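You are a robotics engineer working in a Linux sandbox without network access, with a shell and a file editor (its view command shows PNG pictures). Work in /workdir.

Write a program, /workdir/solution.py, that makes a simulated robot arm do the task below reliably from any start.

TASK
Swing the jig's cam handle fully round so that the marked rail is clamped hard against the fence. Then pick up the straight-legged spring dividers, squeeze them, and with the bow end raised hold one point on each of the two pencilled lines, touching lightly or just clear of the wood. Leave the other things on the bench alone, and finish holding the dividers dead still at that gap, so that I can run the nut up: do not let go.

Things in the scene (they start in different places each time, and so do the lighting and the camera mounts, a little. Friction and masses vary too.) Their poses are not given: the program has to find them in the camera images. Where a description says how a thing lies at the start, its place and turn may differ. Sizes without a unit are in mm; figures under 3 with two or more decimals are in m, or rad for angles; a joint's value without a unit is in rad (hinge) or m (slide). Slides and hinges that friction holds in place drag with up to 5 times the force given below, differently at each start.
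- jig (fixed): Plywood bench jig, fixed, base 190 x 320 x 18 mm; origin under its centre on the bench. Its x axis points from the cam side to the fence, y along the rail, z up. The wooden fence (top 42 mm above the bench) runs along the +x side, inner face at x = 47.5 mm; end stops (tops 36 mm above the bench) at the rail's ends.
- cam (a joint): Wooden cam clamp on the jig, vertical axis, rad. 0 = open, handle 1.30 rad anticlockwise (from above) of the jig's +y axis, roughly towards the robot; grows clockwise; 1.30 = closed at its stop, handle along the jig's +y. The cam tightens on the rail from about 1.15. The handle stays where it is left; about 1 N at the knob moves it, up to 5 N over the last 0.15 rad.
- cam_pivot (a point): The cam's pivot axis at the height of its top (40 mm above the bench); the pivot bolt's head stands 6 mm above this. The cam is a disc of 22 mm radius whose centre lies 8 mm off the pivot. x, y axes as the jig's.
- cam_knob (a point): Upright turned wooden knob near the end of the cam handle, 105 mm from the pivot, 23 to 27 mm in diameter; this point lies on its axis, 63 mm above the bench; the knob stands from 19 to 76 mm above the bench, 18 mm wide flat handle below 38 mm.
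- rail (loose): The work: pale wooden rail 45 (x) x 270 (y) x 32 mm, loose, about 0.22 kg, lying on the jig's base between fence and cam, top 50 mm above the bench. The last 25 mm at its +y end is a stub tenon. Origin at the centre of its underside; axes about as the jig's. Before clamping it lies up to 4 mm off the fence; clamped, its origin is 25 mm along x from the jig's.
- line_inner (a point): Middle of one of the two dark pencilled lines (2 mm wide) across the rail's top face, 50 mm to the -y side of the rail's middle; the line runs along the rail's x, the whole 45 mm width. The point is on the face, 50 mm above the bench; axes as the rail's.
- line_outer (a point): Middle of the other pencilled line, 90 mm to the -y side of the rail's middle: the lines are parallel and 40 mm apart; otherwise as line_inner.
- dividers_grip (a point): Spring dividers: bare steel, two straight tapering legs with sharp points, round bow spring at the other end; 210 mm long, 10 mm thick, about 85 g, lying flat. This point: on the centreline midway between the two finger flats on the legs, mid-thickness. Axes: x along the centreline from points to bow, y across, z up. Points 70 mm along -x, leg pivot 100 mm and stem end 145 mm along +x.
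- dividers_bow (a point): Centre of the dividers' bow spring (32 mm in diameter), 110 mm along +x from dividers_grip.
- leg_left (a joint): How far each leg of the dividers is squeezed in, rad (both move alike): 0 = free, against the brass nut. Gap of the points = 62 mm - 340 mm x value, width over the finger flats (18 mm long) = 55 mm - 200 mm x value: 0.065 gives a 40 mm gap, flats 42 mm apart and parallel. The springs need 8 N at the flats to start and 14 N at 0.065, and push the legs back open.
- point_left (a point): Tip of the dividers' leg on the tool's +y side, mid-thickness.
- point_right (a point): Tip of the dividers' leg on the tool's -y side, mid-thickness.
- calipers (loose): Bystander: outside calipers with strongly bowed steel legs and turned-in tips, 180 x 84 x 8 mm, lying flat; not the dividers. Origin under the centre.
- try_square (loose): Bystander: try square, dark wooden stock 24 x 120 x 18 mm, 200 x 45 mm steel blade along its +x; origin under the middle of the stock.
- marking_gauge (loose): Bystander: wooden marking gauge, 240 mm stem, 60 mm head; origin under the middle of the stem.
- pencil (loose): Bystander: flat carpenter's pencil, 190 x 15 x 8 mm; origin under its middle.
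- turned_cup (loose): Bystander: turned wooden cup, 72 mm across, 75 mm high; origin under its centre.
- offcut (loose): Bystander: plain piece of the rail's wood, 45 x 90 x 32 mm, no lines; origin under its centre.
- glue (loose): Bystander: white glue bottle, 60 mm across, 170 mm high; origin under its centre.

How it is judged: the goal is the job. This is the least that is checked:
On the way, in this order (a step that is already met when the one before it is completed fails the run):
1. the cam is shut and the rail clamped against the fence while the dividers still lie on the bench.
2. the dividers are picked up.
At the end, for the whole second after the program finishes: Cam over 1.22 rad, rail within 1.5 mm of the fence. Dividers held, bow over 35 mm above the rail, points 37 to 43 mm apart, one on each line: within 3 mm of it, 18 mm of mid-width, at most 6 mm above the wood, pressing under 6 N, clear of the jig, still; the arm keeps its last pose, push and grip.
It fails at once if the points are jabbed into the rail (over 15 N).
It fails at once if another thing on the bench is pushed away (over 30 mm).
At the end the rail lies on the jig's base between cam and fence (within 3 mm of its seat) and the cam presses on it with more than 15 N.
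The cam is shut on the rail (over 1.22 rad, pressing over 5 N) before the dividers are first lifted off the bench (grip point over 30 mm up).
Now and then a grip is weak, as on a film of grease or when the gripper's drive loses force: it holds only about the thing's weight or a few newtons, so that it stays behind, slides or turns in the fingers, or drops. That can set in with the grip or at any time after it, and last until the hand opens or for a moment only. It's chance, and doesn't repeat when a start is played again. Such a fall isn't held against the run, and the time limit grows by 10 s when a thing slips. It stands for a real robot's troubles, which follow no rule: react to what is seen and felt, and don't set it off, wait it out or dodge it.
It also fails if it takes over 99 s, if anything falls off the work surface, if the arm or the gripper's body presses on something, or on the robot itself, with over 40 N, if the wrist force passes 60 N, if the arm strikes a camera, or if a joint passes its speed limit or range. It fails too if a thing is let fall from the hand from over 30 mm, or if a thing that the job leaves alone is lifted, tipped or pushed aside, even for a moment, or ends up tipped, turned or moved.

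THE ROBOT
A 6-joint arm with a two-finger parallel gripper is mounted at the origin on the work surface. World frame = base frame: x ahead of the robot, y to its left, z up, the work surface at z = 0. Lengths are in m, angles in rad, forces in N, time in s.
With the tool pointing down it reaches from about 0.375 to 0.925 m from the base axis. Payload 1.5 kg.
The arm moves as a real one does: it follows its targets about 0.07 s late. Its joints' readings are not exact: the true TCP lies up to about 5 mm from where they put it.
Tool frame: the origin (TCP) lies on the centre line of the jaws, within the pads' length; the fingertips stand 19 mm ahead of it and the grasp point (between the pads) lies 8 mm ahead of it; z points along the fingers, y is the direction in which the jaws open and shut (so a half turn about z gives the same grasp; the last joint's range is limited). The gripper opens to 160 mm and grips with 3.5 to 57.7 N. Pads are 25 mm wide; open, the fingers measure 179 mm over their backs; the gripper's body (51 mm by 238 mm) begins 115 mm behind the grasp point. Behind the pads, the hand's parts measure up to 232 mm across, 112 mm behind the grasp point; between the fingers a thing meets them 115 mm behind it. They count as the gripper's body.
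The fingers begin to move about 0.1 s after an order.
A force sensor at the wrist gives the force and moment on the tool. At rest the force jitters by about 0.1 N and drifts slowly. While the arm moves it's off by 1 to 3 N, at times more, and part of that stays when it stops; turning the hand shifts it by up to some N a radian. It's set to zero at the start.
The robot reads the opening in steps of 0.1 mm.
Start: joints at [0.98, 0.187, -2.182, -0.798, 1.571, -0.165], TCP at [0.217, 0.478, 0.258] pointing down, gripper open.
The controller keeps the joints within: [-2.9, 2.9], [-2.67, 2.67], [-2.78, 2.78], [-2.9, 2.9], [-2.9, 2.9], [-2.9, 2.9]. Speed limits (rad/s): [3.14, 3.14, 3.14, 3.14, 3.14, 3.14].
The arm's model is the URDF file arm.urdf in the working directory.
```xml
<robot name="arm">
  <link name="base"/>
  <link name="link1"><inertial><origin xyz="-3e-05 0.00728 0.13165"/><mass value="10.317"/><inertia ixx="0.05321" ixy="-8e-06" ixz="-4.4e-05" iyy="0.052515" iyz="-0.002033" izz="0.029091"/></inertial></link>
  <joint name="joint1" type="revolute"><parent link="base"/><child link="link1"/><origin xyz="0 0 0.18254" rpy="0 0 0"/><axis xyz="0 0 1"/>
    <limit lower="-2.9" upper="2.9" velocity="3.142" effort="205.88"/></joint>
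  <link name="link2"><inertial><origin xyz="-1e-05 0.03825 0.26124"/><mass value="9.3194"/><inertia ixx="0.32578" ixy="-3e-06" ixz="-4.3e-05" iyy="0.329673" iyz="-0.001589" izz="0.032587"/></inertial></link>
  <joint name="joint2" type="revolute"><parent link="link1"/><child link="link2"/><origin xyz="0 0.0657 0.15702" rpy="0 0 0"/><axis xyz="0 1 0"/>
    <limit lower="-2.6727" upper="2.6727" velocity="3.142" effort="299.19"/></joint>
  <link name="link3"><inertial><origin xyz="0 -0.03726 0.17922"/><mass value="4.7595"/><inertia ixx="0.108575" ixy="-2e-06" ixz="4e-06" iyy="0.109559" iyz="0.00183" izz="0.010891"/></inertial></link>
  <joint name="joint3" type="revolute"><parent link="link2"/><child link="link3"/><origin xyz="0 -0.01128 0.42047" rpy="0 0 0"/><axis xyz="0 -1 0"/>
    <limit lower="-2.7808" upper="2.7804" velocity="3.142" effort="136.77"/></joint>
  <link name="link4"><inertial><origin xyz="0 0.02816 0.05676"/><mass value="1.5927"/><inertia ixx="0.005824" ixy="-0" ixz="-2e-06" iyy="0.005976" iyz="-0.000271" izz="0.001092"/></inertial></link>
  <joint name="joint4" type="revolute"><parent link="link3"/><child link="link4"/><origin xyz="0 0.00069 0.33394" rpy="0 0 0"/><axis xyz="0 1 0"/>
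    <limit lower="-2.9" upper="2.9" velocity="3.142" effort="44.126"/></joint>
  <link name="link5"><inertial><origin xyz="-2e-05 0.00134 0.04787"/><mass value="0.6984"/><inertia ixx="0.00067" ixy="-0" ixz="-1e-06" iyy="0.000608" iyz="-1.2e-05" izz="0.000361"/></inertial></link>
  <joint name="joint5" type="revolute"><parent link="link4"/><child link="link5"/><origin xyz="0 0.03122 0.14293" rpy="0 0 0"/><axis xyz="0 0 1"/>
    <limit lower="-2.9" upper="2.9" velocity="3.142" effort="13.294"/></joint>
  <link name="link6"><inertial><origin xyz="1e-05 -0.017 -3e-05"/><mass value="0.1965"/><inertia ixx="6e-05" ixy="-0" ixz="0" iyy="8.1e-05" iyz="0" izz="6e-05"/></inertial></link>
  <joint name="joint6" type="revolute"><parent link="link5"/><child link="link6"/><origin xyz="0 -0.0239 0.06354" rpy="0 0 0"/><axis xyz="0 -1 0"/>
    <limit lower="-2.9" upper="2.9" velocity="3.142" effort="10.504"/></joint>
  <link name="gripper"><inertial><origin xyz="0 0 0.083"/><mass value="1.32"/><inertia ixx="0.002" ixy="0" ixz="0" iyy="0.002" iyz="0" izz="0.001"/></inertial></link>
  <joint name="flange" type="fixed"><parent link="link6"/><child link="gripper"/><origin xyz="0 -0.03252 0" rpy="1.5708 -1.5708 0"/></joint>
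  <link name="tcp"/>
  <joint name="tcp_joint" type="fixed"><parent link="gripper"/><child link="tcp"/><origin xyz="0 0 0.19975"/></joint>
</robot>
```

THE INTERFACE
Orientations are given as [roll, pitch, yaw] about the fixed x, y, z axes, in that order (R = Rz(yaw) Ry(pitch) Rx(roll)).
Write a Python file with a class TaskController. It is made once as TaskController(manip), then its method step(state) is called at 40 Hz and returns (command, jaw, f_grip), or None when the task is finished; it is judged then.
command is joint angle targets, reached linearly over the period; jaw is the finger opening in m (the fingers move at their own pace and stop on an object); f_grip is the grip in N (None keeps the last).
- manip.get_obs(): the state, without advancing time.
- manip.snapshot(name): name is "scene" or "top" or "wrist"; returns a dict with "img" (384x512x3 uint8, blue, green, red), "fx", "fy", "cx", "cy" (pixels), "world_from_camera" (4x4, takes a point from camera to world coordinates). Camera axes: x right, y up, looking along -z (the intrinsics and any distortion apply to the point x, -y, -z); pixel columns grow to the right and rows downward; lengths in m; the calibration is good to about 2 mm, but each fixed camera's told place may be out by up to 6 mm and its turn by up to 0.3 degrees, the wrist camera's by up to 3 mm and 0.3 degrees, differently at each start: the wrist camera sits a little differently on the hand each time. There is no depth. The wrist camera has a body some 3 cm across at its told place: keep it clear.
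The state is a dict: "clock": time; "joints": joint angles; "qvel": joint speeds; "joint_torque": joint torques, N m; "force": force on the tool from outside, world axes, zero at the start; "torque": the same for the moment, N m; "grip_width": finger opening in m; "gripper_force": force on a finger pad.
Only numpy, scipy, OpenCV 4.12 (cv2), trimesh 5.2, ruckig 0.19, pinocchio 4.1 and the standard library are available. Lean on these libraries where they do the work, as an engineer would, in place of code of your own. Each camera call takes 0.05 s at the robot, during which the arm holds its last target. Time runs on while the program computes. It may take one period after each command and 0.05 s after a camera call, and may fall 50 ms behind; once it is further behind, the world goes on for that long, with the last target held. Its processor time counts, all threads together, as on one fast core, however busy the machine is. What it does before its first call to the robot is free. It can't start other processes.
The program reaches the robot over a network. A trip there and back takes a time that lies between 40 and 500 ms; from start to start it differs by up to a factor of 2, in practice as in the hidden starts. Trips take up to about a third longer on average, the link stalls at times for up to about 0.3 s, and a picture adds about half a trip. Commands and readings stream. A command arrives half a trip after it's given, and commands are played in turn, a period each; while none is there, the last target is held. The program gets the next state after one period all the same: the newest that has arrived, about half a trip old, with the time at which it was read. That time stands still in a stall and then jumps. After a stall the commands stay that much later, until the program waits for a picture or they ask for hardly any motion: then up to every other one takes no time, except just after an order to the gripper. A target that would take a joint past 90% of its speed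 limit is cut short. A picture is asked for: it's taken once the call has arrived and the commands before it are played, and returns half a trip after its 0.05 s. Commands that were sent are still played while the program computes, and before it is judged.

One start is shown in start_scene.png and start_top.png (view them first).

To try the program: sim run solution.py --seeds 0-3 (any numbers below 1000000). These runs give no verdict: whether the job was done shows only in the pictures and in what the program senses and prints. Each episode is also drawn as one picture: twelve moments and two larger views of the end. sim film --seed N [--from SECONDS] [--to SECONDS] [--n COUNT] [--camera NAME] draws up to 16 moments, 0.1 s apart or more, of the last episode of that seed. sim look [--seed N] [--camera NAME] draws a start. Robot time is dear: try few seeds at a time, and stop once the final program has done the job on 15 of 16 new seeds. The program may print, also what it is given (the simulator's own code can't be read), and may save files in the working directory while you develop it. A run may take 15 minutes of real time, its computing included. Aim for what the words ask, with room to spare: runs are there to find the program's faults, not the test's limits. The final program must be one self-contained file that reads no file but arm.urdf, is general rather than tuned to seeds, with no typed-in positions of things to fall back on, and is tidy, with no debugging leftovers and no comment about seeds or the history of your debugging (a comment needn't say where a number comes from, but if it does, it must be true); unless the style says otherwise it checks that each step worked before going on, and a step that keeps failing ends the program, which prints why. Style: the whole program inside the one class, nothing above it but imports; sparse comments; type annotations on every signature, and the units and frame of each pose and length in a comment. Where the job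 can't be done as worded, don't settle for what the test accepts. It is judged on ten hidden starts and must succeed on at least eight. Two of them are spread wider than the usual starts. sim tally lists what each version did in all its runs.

View /workdir/start_scene.png

View /workdir/start_top.png

```bash
cd /workdir; ls -la; sim --help; sim run --help; sim look --help; sim film --help; nproc; python -V
```

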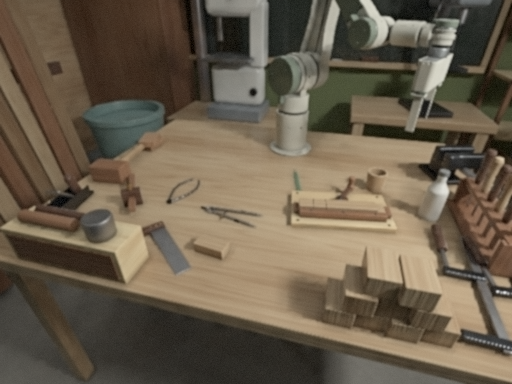

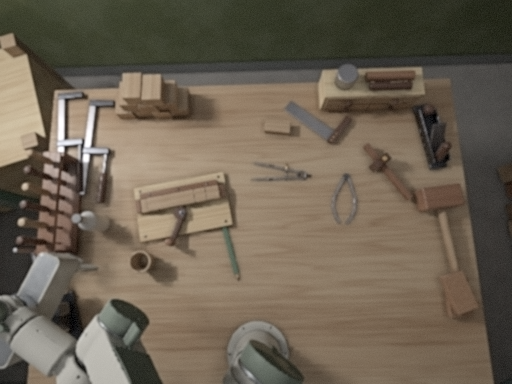

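```text
total 548
drwxr-xr-x  3 agent agent   4096 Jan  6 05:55 .
drwxr-xr-x 23 root  root    4096 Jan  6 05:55 ..
-rw-r--r--  1 agent agent   3054 Jan  1  1970 arm.urdf
drwxr-xr-x  2 agent agent   4096 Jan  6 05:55 pics
-rw-r--r--  1 agent agent 271902 Jan  1  1970 start_scene.png
-rw-r--r--  1 agent agent 268171 Jan  1  1970 start_top.png
usage: sim [-h] {run,look,film,tally} ...

positional arguments:
  {run,look,film,tally}

options:
  -h, --help            show this help message and exit
usage: sim run [-h] [--seeds SEEDS] [--film] program

positional arguments:
  program

options:
  -h, --help     show this help message and exit
  --seeds SEEDS
  --film
usage: sim look [-h] [--seed SEED] [--camera CAMERA]

options:
  -h, --help       show this help message and exit
  --seed SEED
  --camera CAMERA
usage: sim film [-h] [--seed SEED] [--from START] [--to STOP] [--n N]
                [--camera CAMERA]

options:
  -h, --help       show this help message and exit
  --seed SEED
  --from START
  --to STOP
  --n N
  --camera CAMERA
4
Python 3.13.15
```

```bash
cd /workdir; cat arm.urdf | head -5; for s in 0 1 2 3 4 5; do sim look --seed $s --camera top; done; sim look --seed 0 --camera wrist; ls pics; sim tally
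```

```text
<robot name="arm">
  <link name="base"/>
  <link name="link1"><inertial><origin xyz="-3e-05 0.00728 0.13165"/><mass value="10.317"/><inertia ixx="0.05321" ixy="-8e-06" ixz="-4.4e-05" iyy="0.052515" iyz="-0.002033" izz="0.029091"/></inertial></link>
  <joint name="joint1" type="revolute"><parent link="base"/><child link="link1"/><origin xyz="0 0 0.18254" rpy="0 0 0"/><axis xyz="0 0 1"/>
    <limit lower="-2.9" upper="2.9" velocity="3.142" effort="205.88"/></joint>
picture: /workdir/pics/look_1.png
picture: /workdir/pics/look_2.png
picture: /workdir/pics/look_3.png
picture: /workdir/pics/look_4.png
picture: /workdir/pics/look_5.png
picture: /workdir/pics/look_6.png
picture: /workdir/pics/look_7.png
look_1.png
look_2.png
look_3.png
look_4.png
look_5.png
look_6.png
look_7.png
no runs yet
```

```bash
cd /workdir; python -c "
import cv2,numpy as np
I=[cv2.imread(f'pics/look_{i}.png') for i in range(1,8)]
print([i.shape for i in I])
cv2.imwrite('m.png',np.vstack([np.hstack(I[0:3]),np.hstack(I[3:6])]))
"
```

View /workdir/m.png

View /workdir/pics/look_7.png

```text
[(384, 512, 3), (384, 512, 3), (384, 512, 3), (384, 512, 3), (384, 512, 3), (384, 512, 3), (384, 512, 3)]
```

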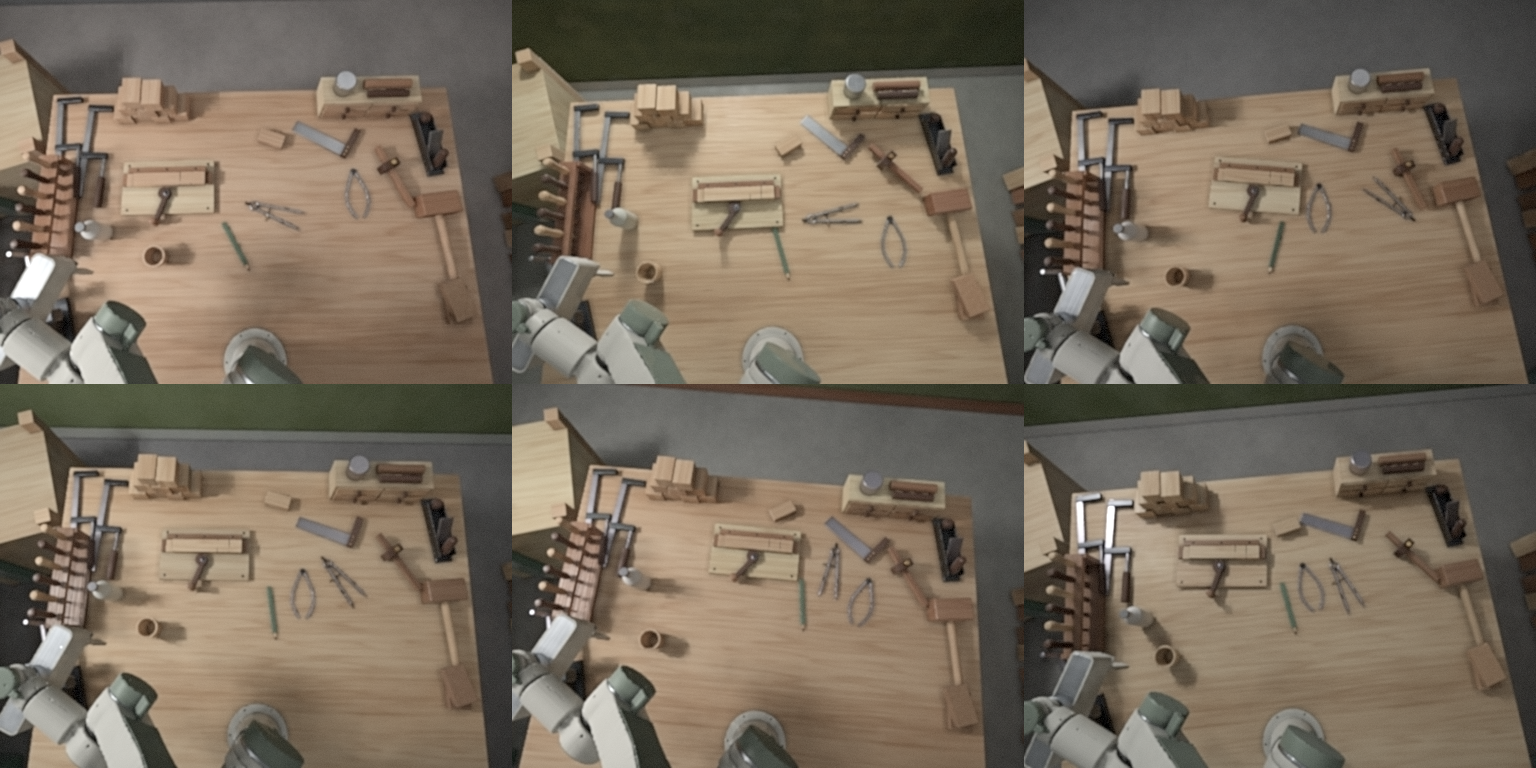

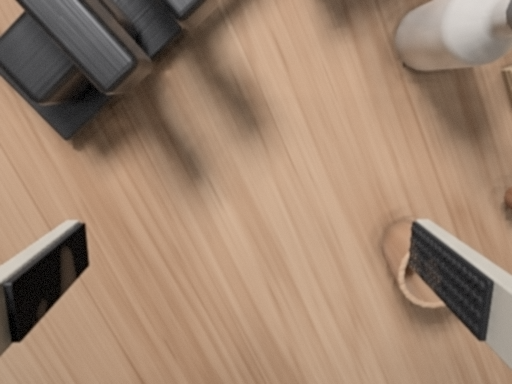

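```bash
cd /workdir; mkdir -p data; cat > probe0.py <<'E'
import numpy as np, pickle, time, os
class TaskController:
    def __init__(s, manip):
        s.m=manip; s.n=0
    def step(s, st):
        s.n+=1
        if s.n==1:
            d={k:s.m.snapshot(k) for k in ('top','scene','wrist')}
            d['st']=st
            k=hash(d['top']['img'].tobytes())%100000
            pickle.dump(d,open(f'data/start_{time.time_ns()}.pkl','wb'))
            print(st['clock'], s.m.get_obs()['clock'])
        if s.n<4:
            print(st['clock']); return st['joints'],0.16,None
        return None
E
sim run probe0.py --seeds 0-1; ls data; python -c "
import pickle,glob,numpy as np
np.set_printoptions(precision=4,suppress=True)
for f in sorted(glob.glob('data/start*')):
  d=pickle.load(open(f,'rb'))
  for k in ('top','scene','wrist'): print(k,{a:b for a,b in d[k].items() if a!='img'})
  print(d['st'])
"
```

```text
seed 0: ran (2.42 s)
  peaks (forces smoothed over 0.04 s; joint_speed as a share of its limit): {'wrist_N': 0.49, 'joint_speed': 0.02}
  printed:
    0.0 0.85
    0.0
    0.8667
    0.9
seed 1: ran (2.12 s)
  peaks (forces smoothed over 0.04 s; joint_speed as a share of its limit): {'wrist_N': 0.49, 'joint_speed': 0.02}
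  printed:
    0.0 0.6167
    0.0
    0.6417
    0.6667
seed 0 drawn, picture: /workdir/pics/film_2_0.png
seed 1 drawn, picture: /workdir/pics/film_2_1.png
2 run
start_1799215052184622456.pkl
start_1799215052286209388.pkl
top {'fx': 340.04444753061847, 'fy': 340.04444753061847, 'cx': 257.1526646797516, 'cy': 191.02837059221366, 'world_from_camera': array([[-0.0245,  0.975 , -0.221 ,  0.293 ],
       [-0.9997, -0.0244,  0.0032, -0.0142],
       [-0.0023,  0.221 ,  0.9753,  1.1814],
       [ 0.    ,  0.    ,  0.    ,  1.    ]])}
scene {'fx': 295.0793599754619, 'fy': 295.0793599754619, 'cx': 260.4035755212199, 'cy': 192.66180976588325, 'world_from_camera': array([[-0.2704, -0.5367,  0.7993,  1.3131],
       [ 0.9627, -0.1573,  0.2201,  0.2129],
       [ 0.0076,  0.829 ,  0.5592,  0.6069],
       [ 0.    ,  0.    ,  0.    ,  1.    ]])}
wrist {'fx': 418.7023126556189, 'fy': 418.7023126556189, 'cx': 248.28332499483236, 'cy': 188.7003591695996, 'world_from_camera': array([[ 0.9105,  0.4016,  0.0981,  0.2472],
       [-0.4134,  0.8848,  0.2148,  0.5437],
       [-0.0006, -0.2361,  0.9717,  0.4359],
       [ 0.    ,  0.    ,  0.    ,  1.    ]])}
{'clock': 0.0, 'joints': array([ 0.9798,  0.187 , -2.1816, -0.7919,  1.5709, -0.1652]), 'qvel': array([ 0.001 , -0.0005, -0.0016, -0.0005, -0.0018, -0.0004]), 'joint_torque': array([ -0.0989, -34.2492,  21.5276,  -5.0047,  -0.011 ,   0.003 ]), 'force': array([0., 0., 0.]), 'torque': array([-0.    , -0.0005,  0.0003]), 'gripper_force': 0.0, 'grip_width': 0.159988}
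top {'fx': 340.04444753061847, 'fy': 340.04444753061847, 'cx': 257.1526646797516, 'cy': 191.02837059221366, 'world_from_camera': array([[-0.0389,  0.9727, -0.2286,  0.2755],
       [-0.9992, -0.0401, -0.0007, -0.0037],
       [-0.0099,  0.2284,  0.9735,  1.2025],
       [ 0.    ,  0.    ,  0.    ,  1.    ]])}
scene {'fx': 295.0793599754619, 'fy': 295.0793599754619, 'cx': 260.4035755212199, 'cy': 192.66180976588325, 'world_from_camera': array([[-0.2348, -0.5228,  0.8195,  1.3159],
       [ 0.972 , -0.1333,  0.1935,  0.1915],
       [ 0.0081,  0.842 ,  0.5394,  0.5685],
       [ 0.    ,  0.    ,  0.    ,  1.    ]])}
wrist {'fx': 418.7023126556189, 'fy': 418.7023126556189, 'cx': 248.28332499483236, 'cy': 188.7003591695996, 'world_from_camera': array([[ 0.9105,  0.4016,  0.0981,  0.2472],
       [-0.4134,  0.8848,  0.2148,  0.5437],
       [-0.0006, -0.2361,  0.9717,  0.4359],
       [ 0.    ,  0.    ,  0.    ,  1.    ]])}
{'clock': 0.0, 'joints': array([ 0.9798,  0.187 , -2.1816, -0.7919,  1.5709, -0.1652]), 'qvel': array([-0.0002,  0.0003, -0.0014,  0.0002,  0.0015,  0.0011]), 'joint_torque': array([ -0.0965, -34.2637,  21.5331,  -5.0031,   0.0012,   0.0088]), 'force': array([0., 0., 0.]), 'torque': array([0.0055, 0.0036, 0.0021]), 'gripper_force': 0.0, 'grip_width': 0.159988}
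```

```bash
cd /workdir; cat > kin.py <<'E'
import numpy as np, pinocchio as pin
M=pin.buildModelFromUrdf('arm.urdf'); D=M.createData(); F=M.getFrameId('tcp')
def fk(q):
    pin.framesForwardKinematics(M,D,np.array(q)); return D.oMf[F].homogeneous.copy()
def ik(T,q):
    q=np.array(q,float)
    for i in range(100):
        J=pin.computeFrameJacobian(M,D,q,F); e=pin.log6(pin.SE3(np.linalg.inv(fk(q))@T)).vector
        if np.abs(e).max()<1e-7: break
        d=np.linalg.solve(J.T@J+1e-6*np.eye(6),J.T@e); q+=d*min(1,.3/np.abs(d).max())
    return q
def down(x,y,z,a):
    T=np.eye(4); c,s=np.cos(a),np.sin(a); T[:3,:3]=[[c,s,0],[s,-c,0],[0,0,-1]]; T[:3,3]=x,y,z; return T
E
python -c "
from kin import *
import pickle,glob
np.set_printoptions(precision=4,suppress=True)
for f in sorted(glob.glob('data/start*')):
  d=pickle.load(open(f,'rb'))
  T=fk(d['st']['joints']);print(T);print(np.linalg.inv(T)@d['wrist']['world_from_camera'])
q=d['st']['joints']
for a in (1.1,0,-1,2,3):print(a,ik(down(.55,0,.1,a),q))
"
```

View /workdir/pics/film_2_0.png

```text
[[ 0.413   0.9107 -0.0033  0.216 ]
 [ 0.9107 -0.4131 -0.0049  0.4769]
 [-0.0058 -0.001  -1.      0.2563]
 [ 0.      0.      0.      1.    ]]
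[[-0.0004  0.9731  0.2305  0.0727]
 [ 1.      0.0005 -0.0004  0.0006]
 [-0.0005  0.2305 -0.9731 -0.18  ]
 [ 0.      0.      0.      1.    ]]
[[ 0.413   0.9107 -0.0033  0.216 ]
 [ 0.9107 -0.4131 -0.0049  0.4769]
 [-0.0058 -0.001  -1.      0.2563]
 [ 0.      0.      0.      1.    ]]
[[-0.0004  0.9731  0.2305  0.0727]
 [ 1.      0.0005 -0.0004  0.0006]
 [-0.0005  0.2305 -0.9731 -0.18  ]
 [ 0.      0.      0.      1.    ]]
1.1 [-0.1576  0.6337 -2.242  -1.305   1.5708 -1.2576]
0 [-0.1576  0.6337 -2.242  -1.305   1.5708 -0.1576]
-1 [-0.1576  0.6337 -2.242  -1.305   1.5708  0.8424]
2 [-0.1576  0.6337 -2.242  -1.305   1.5708 -2.1576]
3 [-0.1576  0.6337 -2.242  -1.305   1.5708 -3.1576]
```

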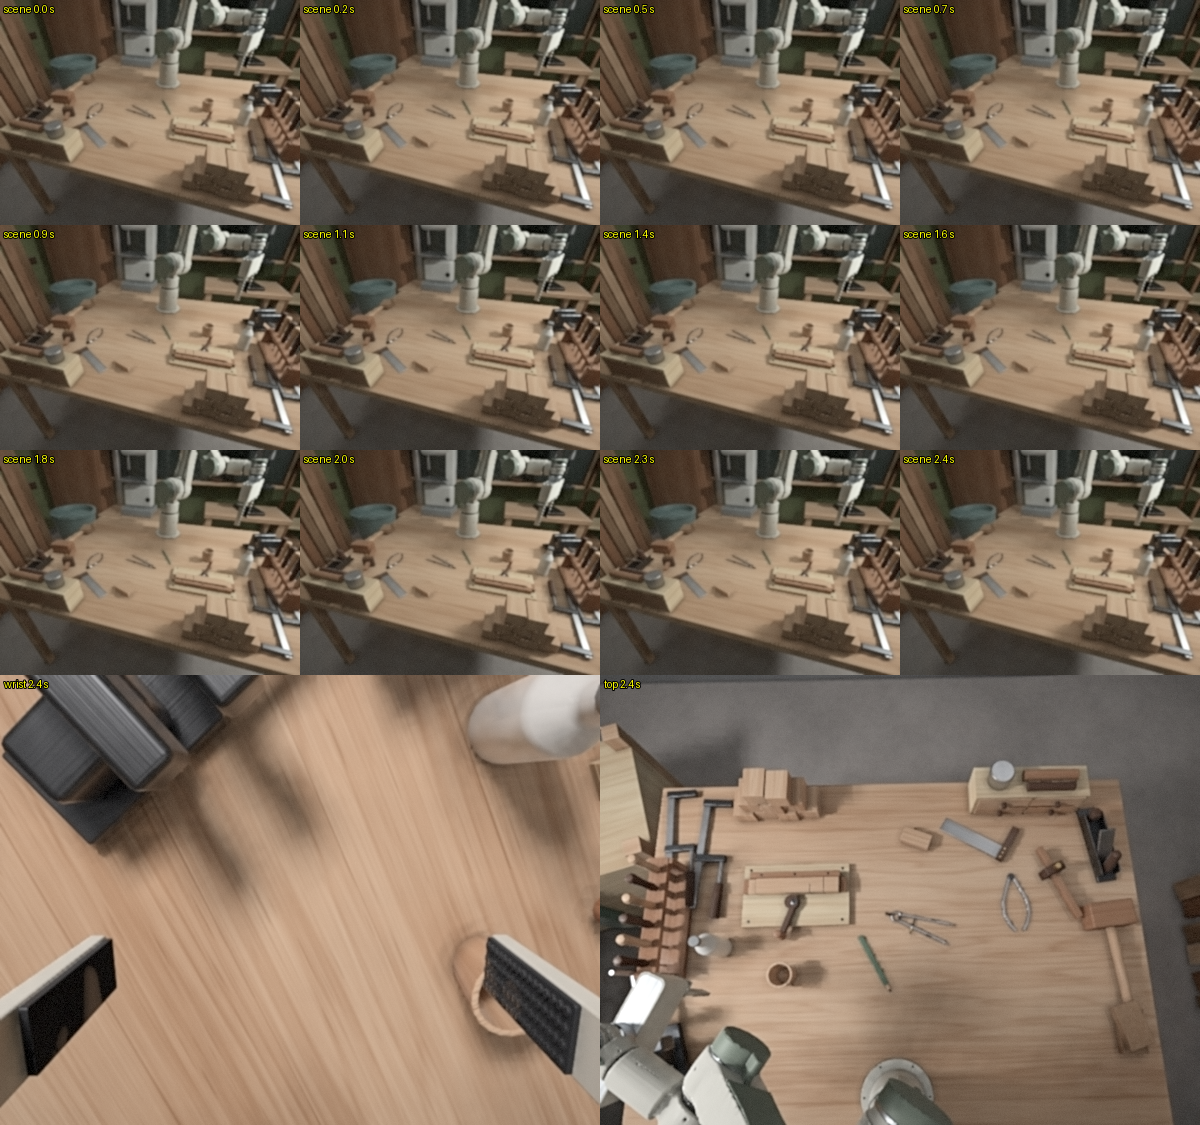

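```bash
cd /workdir; cat >> kin.py <<'E'
def ray(s,u,v,z):
    W=s['world_from_camera']; d=W[:3,:3]@np.array([(u-s['cx'])/s['fx'],-(v-s['cy'])/s['fy'],-1]); return W[:3,3]+d*(z-W[2,3])/d[2]
E
python -c "
from kin import *
import pickle,glob
np.set_printoptions(precision=4,suppress=True)
f=sorted(glob.glob('data/start*'))
t=pickle.load(open(f[0],'rb'))['top']
for p in [(168,187,.018),(272,215,0),(250,205,0),(93,231,.05),(154,256,.07),(160,219,.07),(357,195,0)]: print(p,ray(t,*p))
t=pickle.load(open(f[1],'rb'))['top']
for p in [(737-512,203,.018),(832-512,215,0),(620-512,218,.05),(648-512,272,.07)]: print(p,ray(t,*p))
"
```

```text
(168, 187, 0.018) [0.579  0.2953 0.018 ]
(272, 215, 0) [ 0.4733 -0.068   0.    ]
(250, 205, 0) [0.5108 0.0084 0.    ]
(93, 231, 0.05) [0.4267 0.5314 0.05  ]
(154, 256, 0.07) [0.3391 0.3189 0.07  ]
(160, 219, 0.07) [0.4584 0.3042 0.07  ]
(357, 195, 0) [ 0.5374 -0.3721  0.    ]
(225, 203, 0.018) [0.5147 0.113  0.018 ]
(320, 215, 0) [ 0.4608 -0.2233  0.    ]
(108, 218, 0.05) [0.4722 0.5125 0.05  ]
(136, 272, 0.07) [0.2874 0.4013 0.07  ]
```

```bash
cd /workdir; cat > probe1.py <<'E'
import numpy as np, pickle, time, os
import pinocchio as pin
E
sed 1d kin.py >> probe1.py; cat >> probe1.py <<'E'
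class TaskController:
    def __init__(s, manip):
        s.m=manip; s.g=s.run(); s.jaw=.16; s.out=[]
    def step(s, st):
        s.st=st
        return next(s.g,None)
    def go(s,T,t):
        q=ik(T,s.q); n=int(t*40); q0=s.q
        for i in range(1,n+1):
            u=i/n; s.q=q0+(q-q0)*(10*u**3-15*u**4+6*u**5); yield s.q,s.jaw,20
        for i in range(10): yield s.q,s.jaw,20
        p=s.m.snapshot('wrist'); yield s.q,s.jaw,20
        p['q']=s.q; p['st']=s.st; s.out.append(p); print(s.st['clock'],s.st['joints']-s.q,s.st['force'],s.st['grip_width'])
    def run(s):
        s.q=np.array(s.st['joints'])
        np.set_printoptions(precision=4,suppress=True)
        yield from s.go(down(.54,.295,.28,0),1.6)
        yield from s.go(down(.54,.295,.15,0),1)
        s.jaw=.042
        yield from s.go(down(.55,.22,.09,0),1.2)
        yield from s.go(down(.46,-.06,.2,0),1.5)
        s.jaw=.08
        yield from s.go(down(.47,-.07,.1,1.9),1.8)
        yield from s.go(down(.47,-.07,.05,1.9),.8)
        yield from s.go(down(.47,-.07,.06,-1.24),2.4)
        pickle.dump(s.out,open('data/p1.pkl','wb'))
E
sim run probe1.py --seeds 0; python -c "
import pickle,cv2,numpy as np
o=pickle.load(open('data/p1.pkl','rb'))
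I=[cv2.resize(p['img'],None,fx=2,fy=2,interpolation=cv2.INTER_CUBIC) for p in o]
cv2.imwrite('m.png',np.vstack([np.hstack(I[0:2]),np.hstack(I[2:4])]))
cv2.imwrite('m2.png',np.vstack([np.hstack(I[4:6]),np.hstack([I[6],I[6]*0])]))
"
```

View /workdir/m.png

View /workdir/m2.png

```text
seed 0: ran (15.85 s)
  peaks (forces smoothed over 0.04 s; joint_speed as a share of its limit): {'wrist_N': 2.13, 'joint_speed': 0.78}
  printed:
    2.1 [ 0.0002  0.0005 -0.0003  0.0002  0.0002  0.    ] [ 0.4917 -0.2131 -0.4094] 0.159988
    3.6917 [ 0.0002 -0.0006  0.0005 -0.0002  0.      0.    ] [ 0.2379 -0.3839 -0.3529] 0.159988
    5.4917 [ 0.0001 -0.0001  0.0001 -0.0003  0.     -0.0001] [ 0.4348 -0.3952  0.092 ] 0.042032
    7.5917 [-0.0001  0.0001 -0.0002 -0.0001 -0.     -0.0001] [ 0.7571 -0.2579 -0.1281] 0.042032
    9.9833 [ 0.0001  0.0002  0.0004  0.0001  0.     -0.0001] [-0.6445 -0.2208  0.1263] 0.080068
    11.375 [-0.0002 -0.0007  0.0001 -0.0003  0.     -0.0001] [-0.9552 -0.2074 -0.4971] 0.080068
    14.3833 [-0.0002 -0.0003  0.0001 -0.0001  0.0001  0.    ] [-0.1387 -0.9446 -0.1792] 0.080068
seed 0 drawn, picture: /workdir/pics/film_3_0.png
1 run
```

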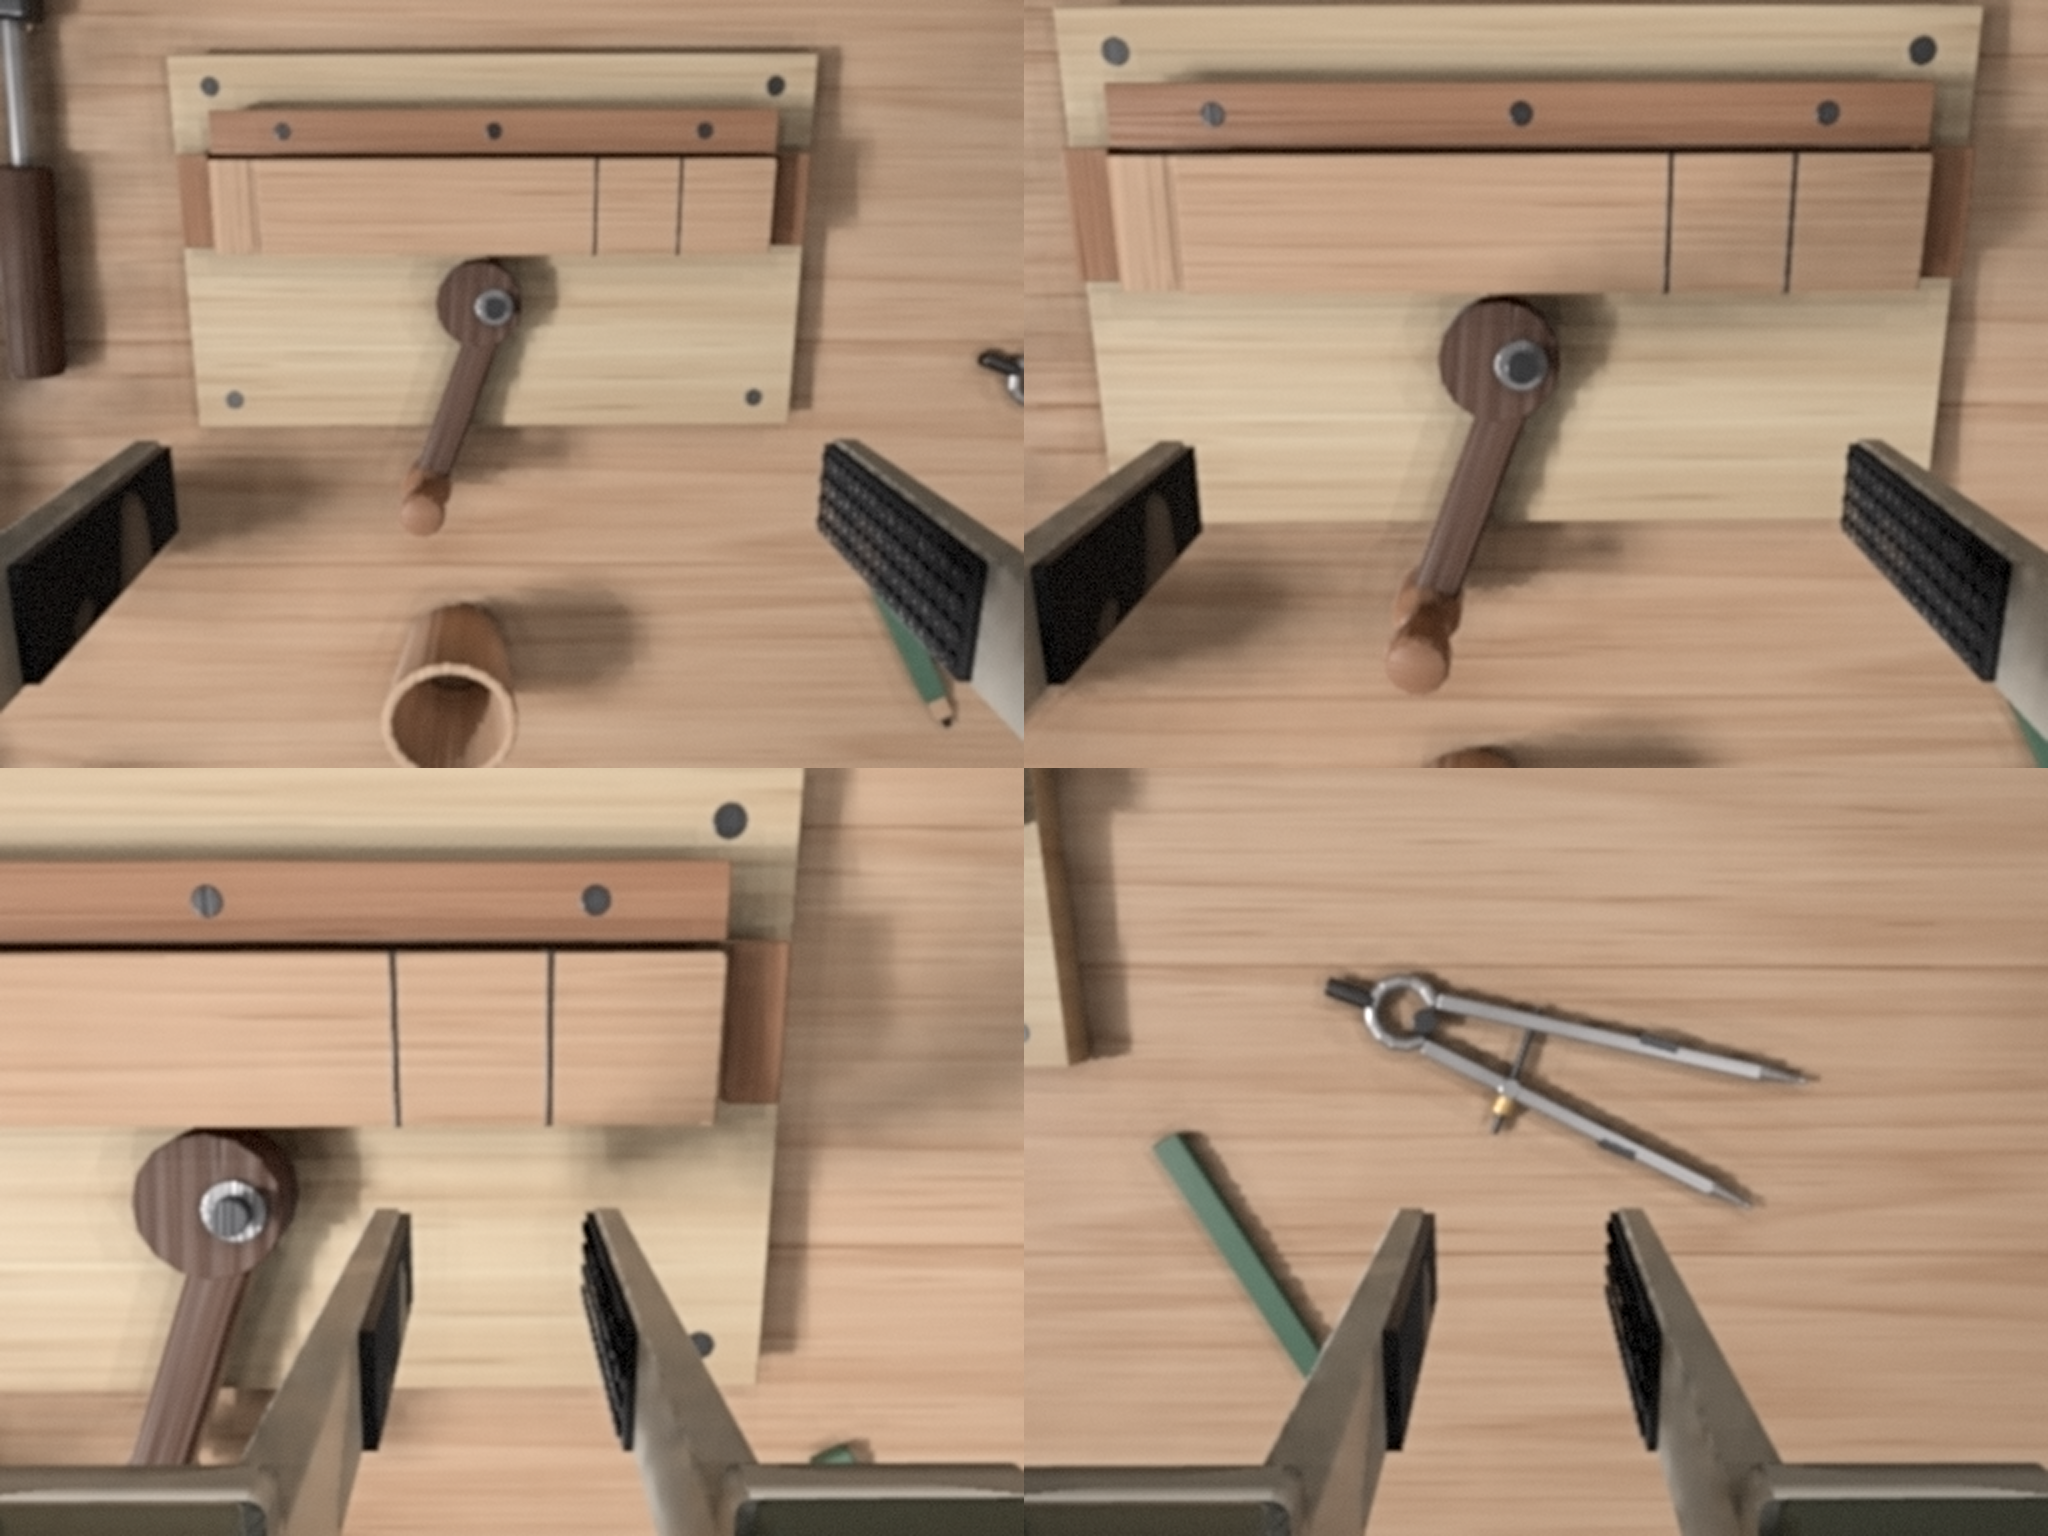

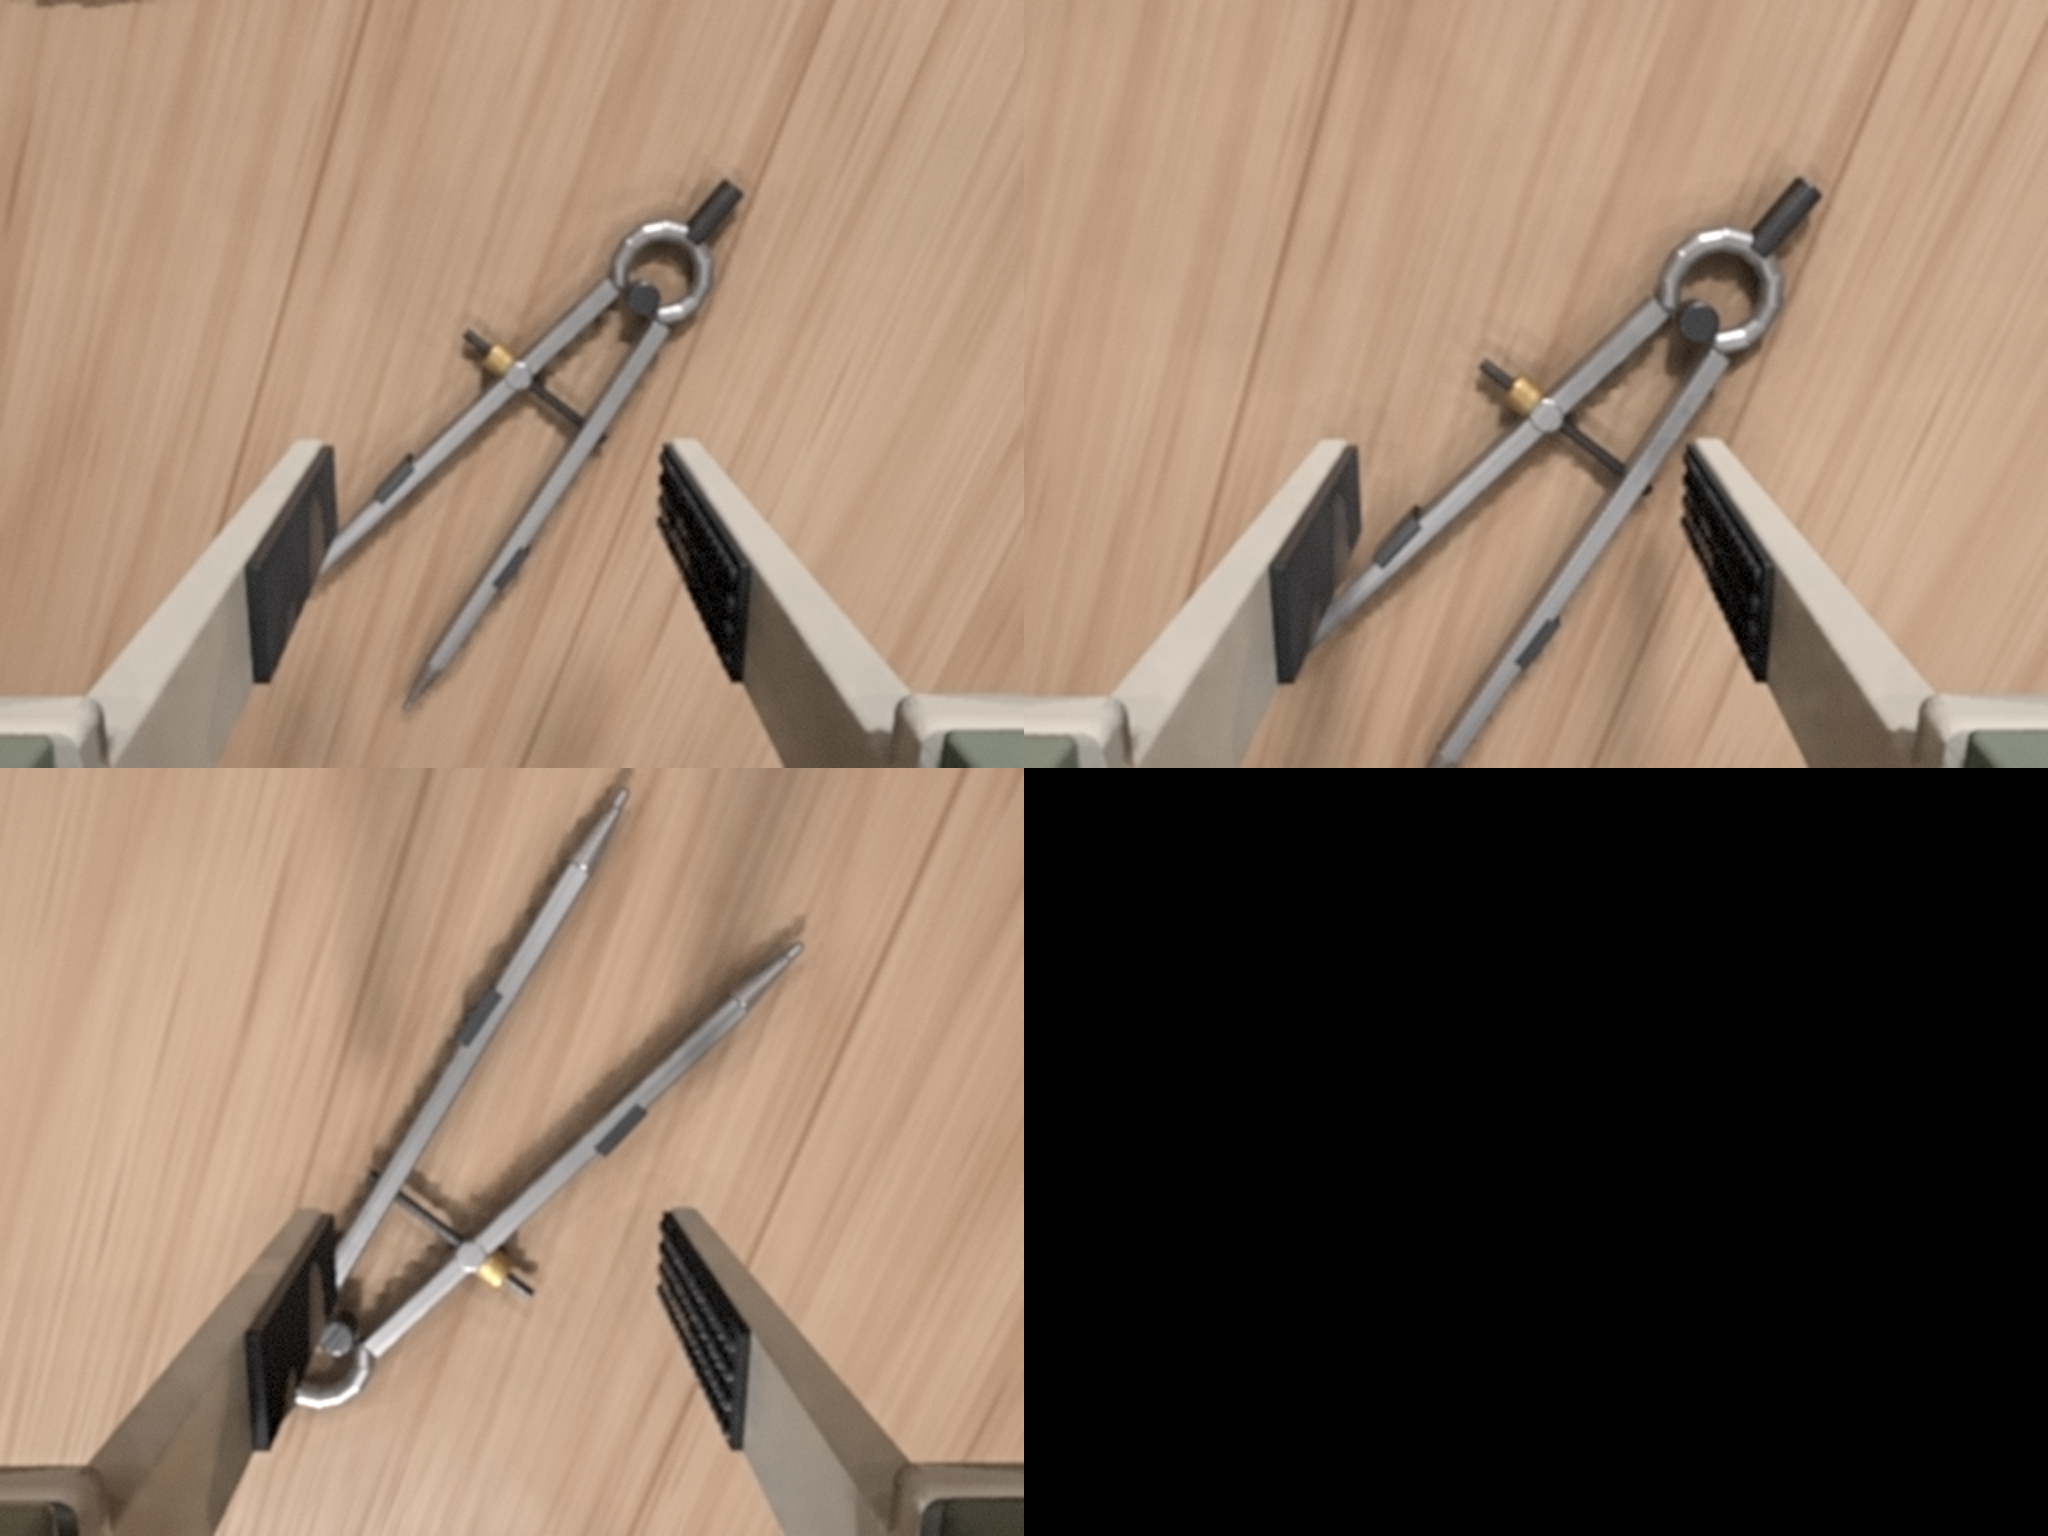

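```bash
cd /workdir; cat > an1.py <<'E'
from kin import *
import pickle,cv2
from scipy.optimize import least_squares
np.set_printoptions(precision=1,suppress=True)
o=pickle.load(open('data/p1.pkl','rb'))
def proj(s,P):
    W=s['world_from_camera']; p=(P-W[:3,3])@W[:3,:3]
    return np.stack([s['cx']+s['fx']*p[...,0]/-p[...,2], s['cy']+s['fy']*p[...,1]/p[...,2]],-1)
def chroma(im):
    f=im.astype(np.float32); return (f[...,2]-f[...,0])/(f.sum(2)+30)
def rect(s,c,a,z,w,h,k):
    X,Y=np.meshgrid((np.arange(w*k)/k-w/2)/1e3,(h/2-np.arange(h*k)/k)/1e3)
    P=np.stack([c[0]+np.cos(a)*X-np.sin(a)*Y,c[1]+np.sin(a)*X+np.cos(a)*Y,z+0*X],-1)
    uv=proj(s,P).astype(np.float32); return cv2.remap(s['img'],uv[...,0],uv[...,1],cv2.INTER_CUBIC)
if __name__=='__main__':
    t=pickle.load(open('data/start_1799215052184622456.pkl','rb'))
    ims=[o[0]['img'],o[2]['img'],o[6]['img'],t['top']['img']]
    I=[cv2.resize(np.clip(chroma(i)*900+40,0,255).astype(np.uint8),None,fx=2,fy=2) for i in ims]
    cv2.imwrite('m.png',np.vstack([np.hstack(I[:2]),np.hstack(I[2:])]))
    for i in (0,1):
        c=chroma(o[i]['img']); n,l,st,ce=cv2.connectedComponentsWithStats((c<.04).astype(np.uint8))
        for k in range(1,n):
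            if 20<st[k,4]<900: print(i,st[k],ce[k],*[ray(o[i],*ce[k],z)[:2]*1e3 for z in (.0185,.0425,.046)])
    for p in [(167,55),(818,54),(789,423),(200,426)]: print(ray(o[0],p[0]/2-.25,p[1]/2-.25,.018)*1e3)
    for i,ps in ((3,[(1404-1024,1012-768),(1812-1024,1079-768),(1750-1024,1203-768)]),(6,[(625,790-768),(801,945-768)])):
        for p in ps: print(ray(o[i],p[0]/2-.25,p[1]/2-.25,.005)*1e3)
E
python an1.py
```

View /workdir/m.png

```text
0 [  0   0  14  83 771] [ 6.6 37.9] [662.3 535.1] [659.6 522. ] [659.2 520. ]
0 [237 145  19  17 249] [246.5 153.1] [546.5 296.1] [550.1 296. ] [550.6 296. ]
0 [493 180  19  20 119] [505.7 187.8] [508.6  15.6] [514.2  30.8] [515.  33.]
0 [ 39 260  19  16  75] [ 48.7 268.3] [415.1 520.5] [425.8 508.2] [427.4 506.4]
0 [  5 283  17  55 386] [ 12.3 309.9] [363.  568.5] [376.6 553.6] [378.6 551.4]
1 [41 21 10 10 85] [45.2 25.5] [657.6 437.5] [654.2 426.6] [653.7 425. ]
1 [445  21   9   9  65] [448.8  25. ] [657.9 154. ] [654.5 164.8] [654.  166.4]
1 [90 53  8  8 53] [93.6 56.7] [636.7 405.3] [634.9 396.8] [634.6 395.6]
1 [398  53   7   7  33] [401.4  56.2] [636.9 185.5] [635.1 193.9] [634.9 195.2]
1 [245  54   7   6  32] [247.7  56.6] [636.7 295.2] [634.9 295.2] [634.7 295.2]
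1 [235 170  26  25 488] [247.7 182.3] [544.9 295.3] [550.1 295.2] [550.9 295.2]
1 [  6 285  14  54 336] [ 12.2 310.5] [436.8 489.2] [450.4 474.3] [452.3 472.1]
[672.3 457.9  18. ]
[672.7 134.9  18. ]
[482. 134.  18.]
[480.5 457.4  18. ]
[504.8  -9.1   5. ]
[ 474.7 -192.4    5. ]
[ 416.2 -168.     5. ]
[ 474.4 -188.     5. ]
[ 414.8 -166.7    5. ]
```

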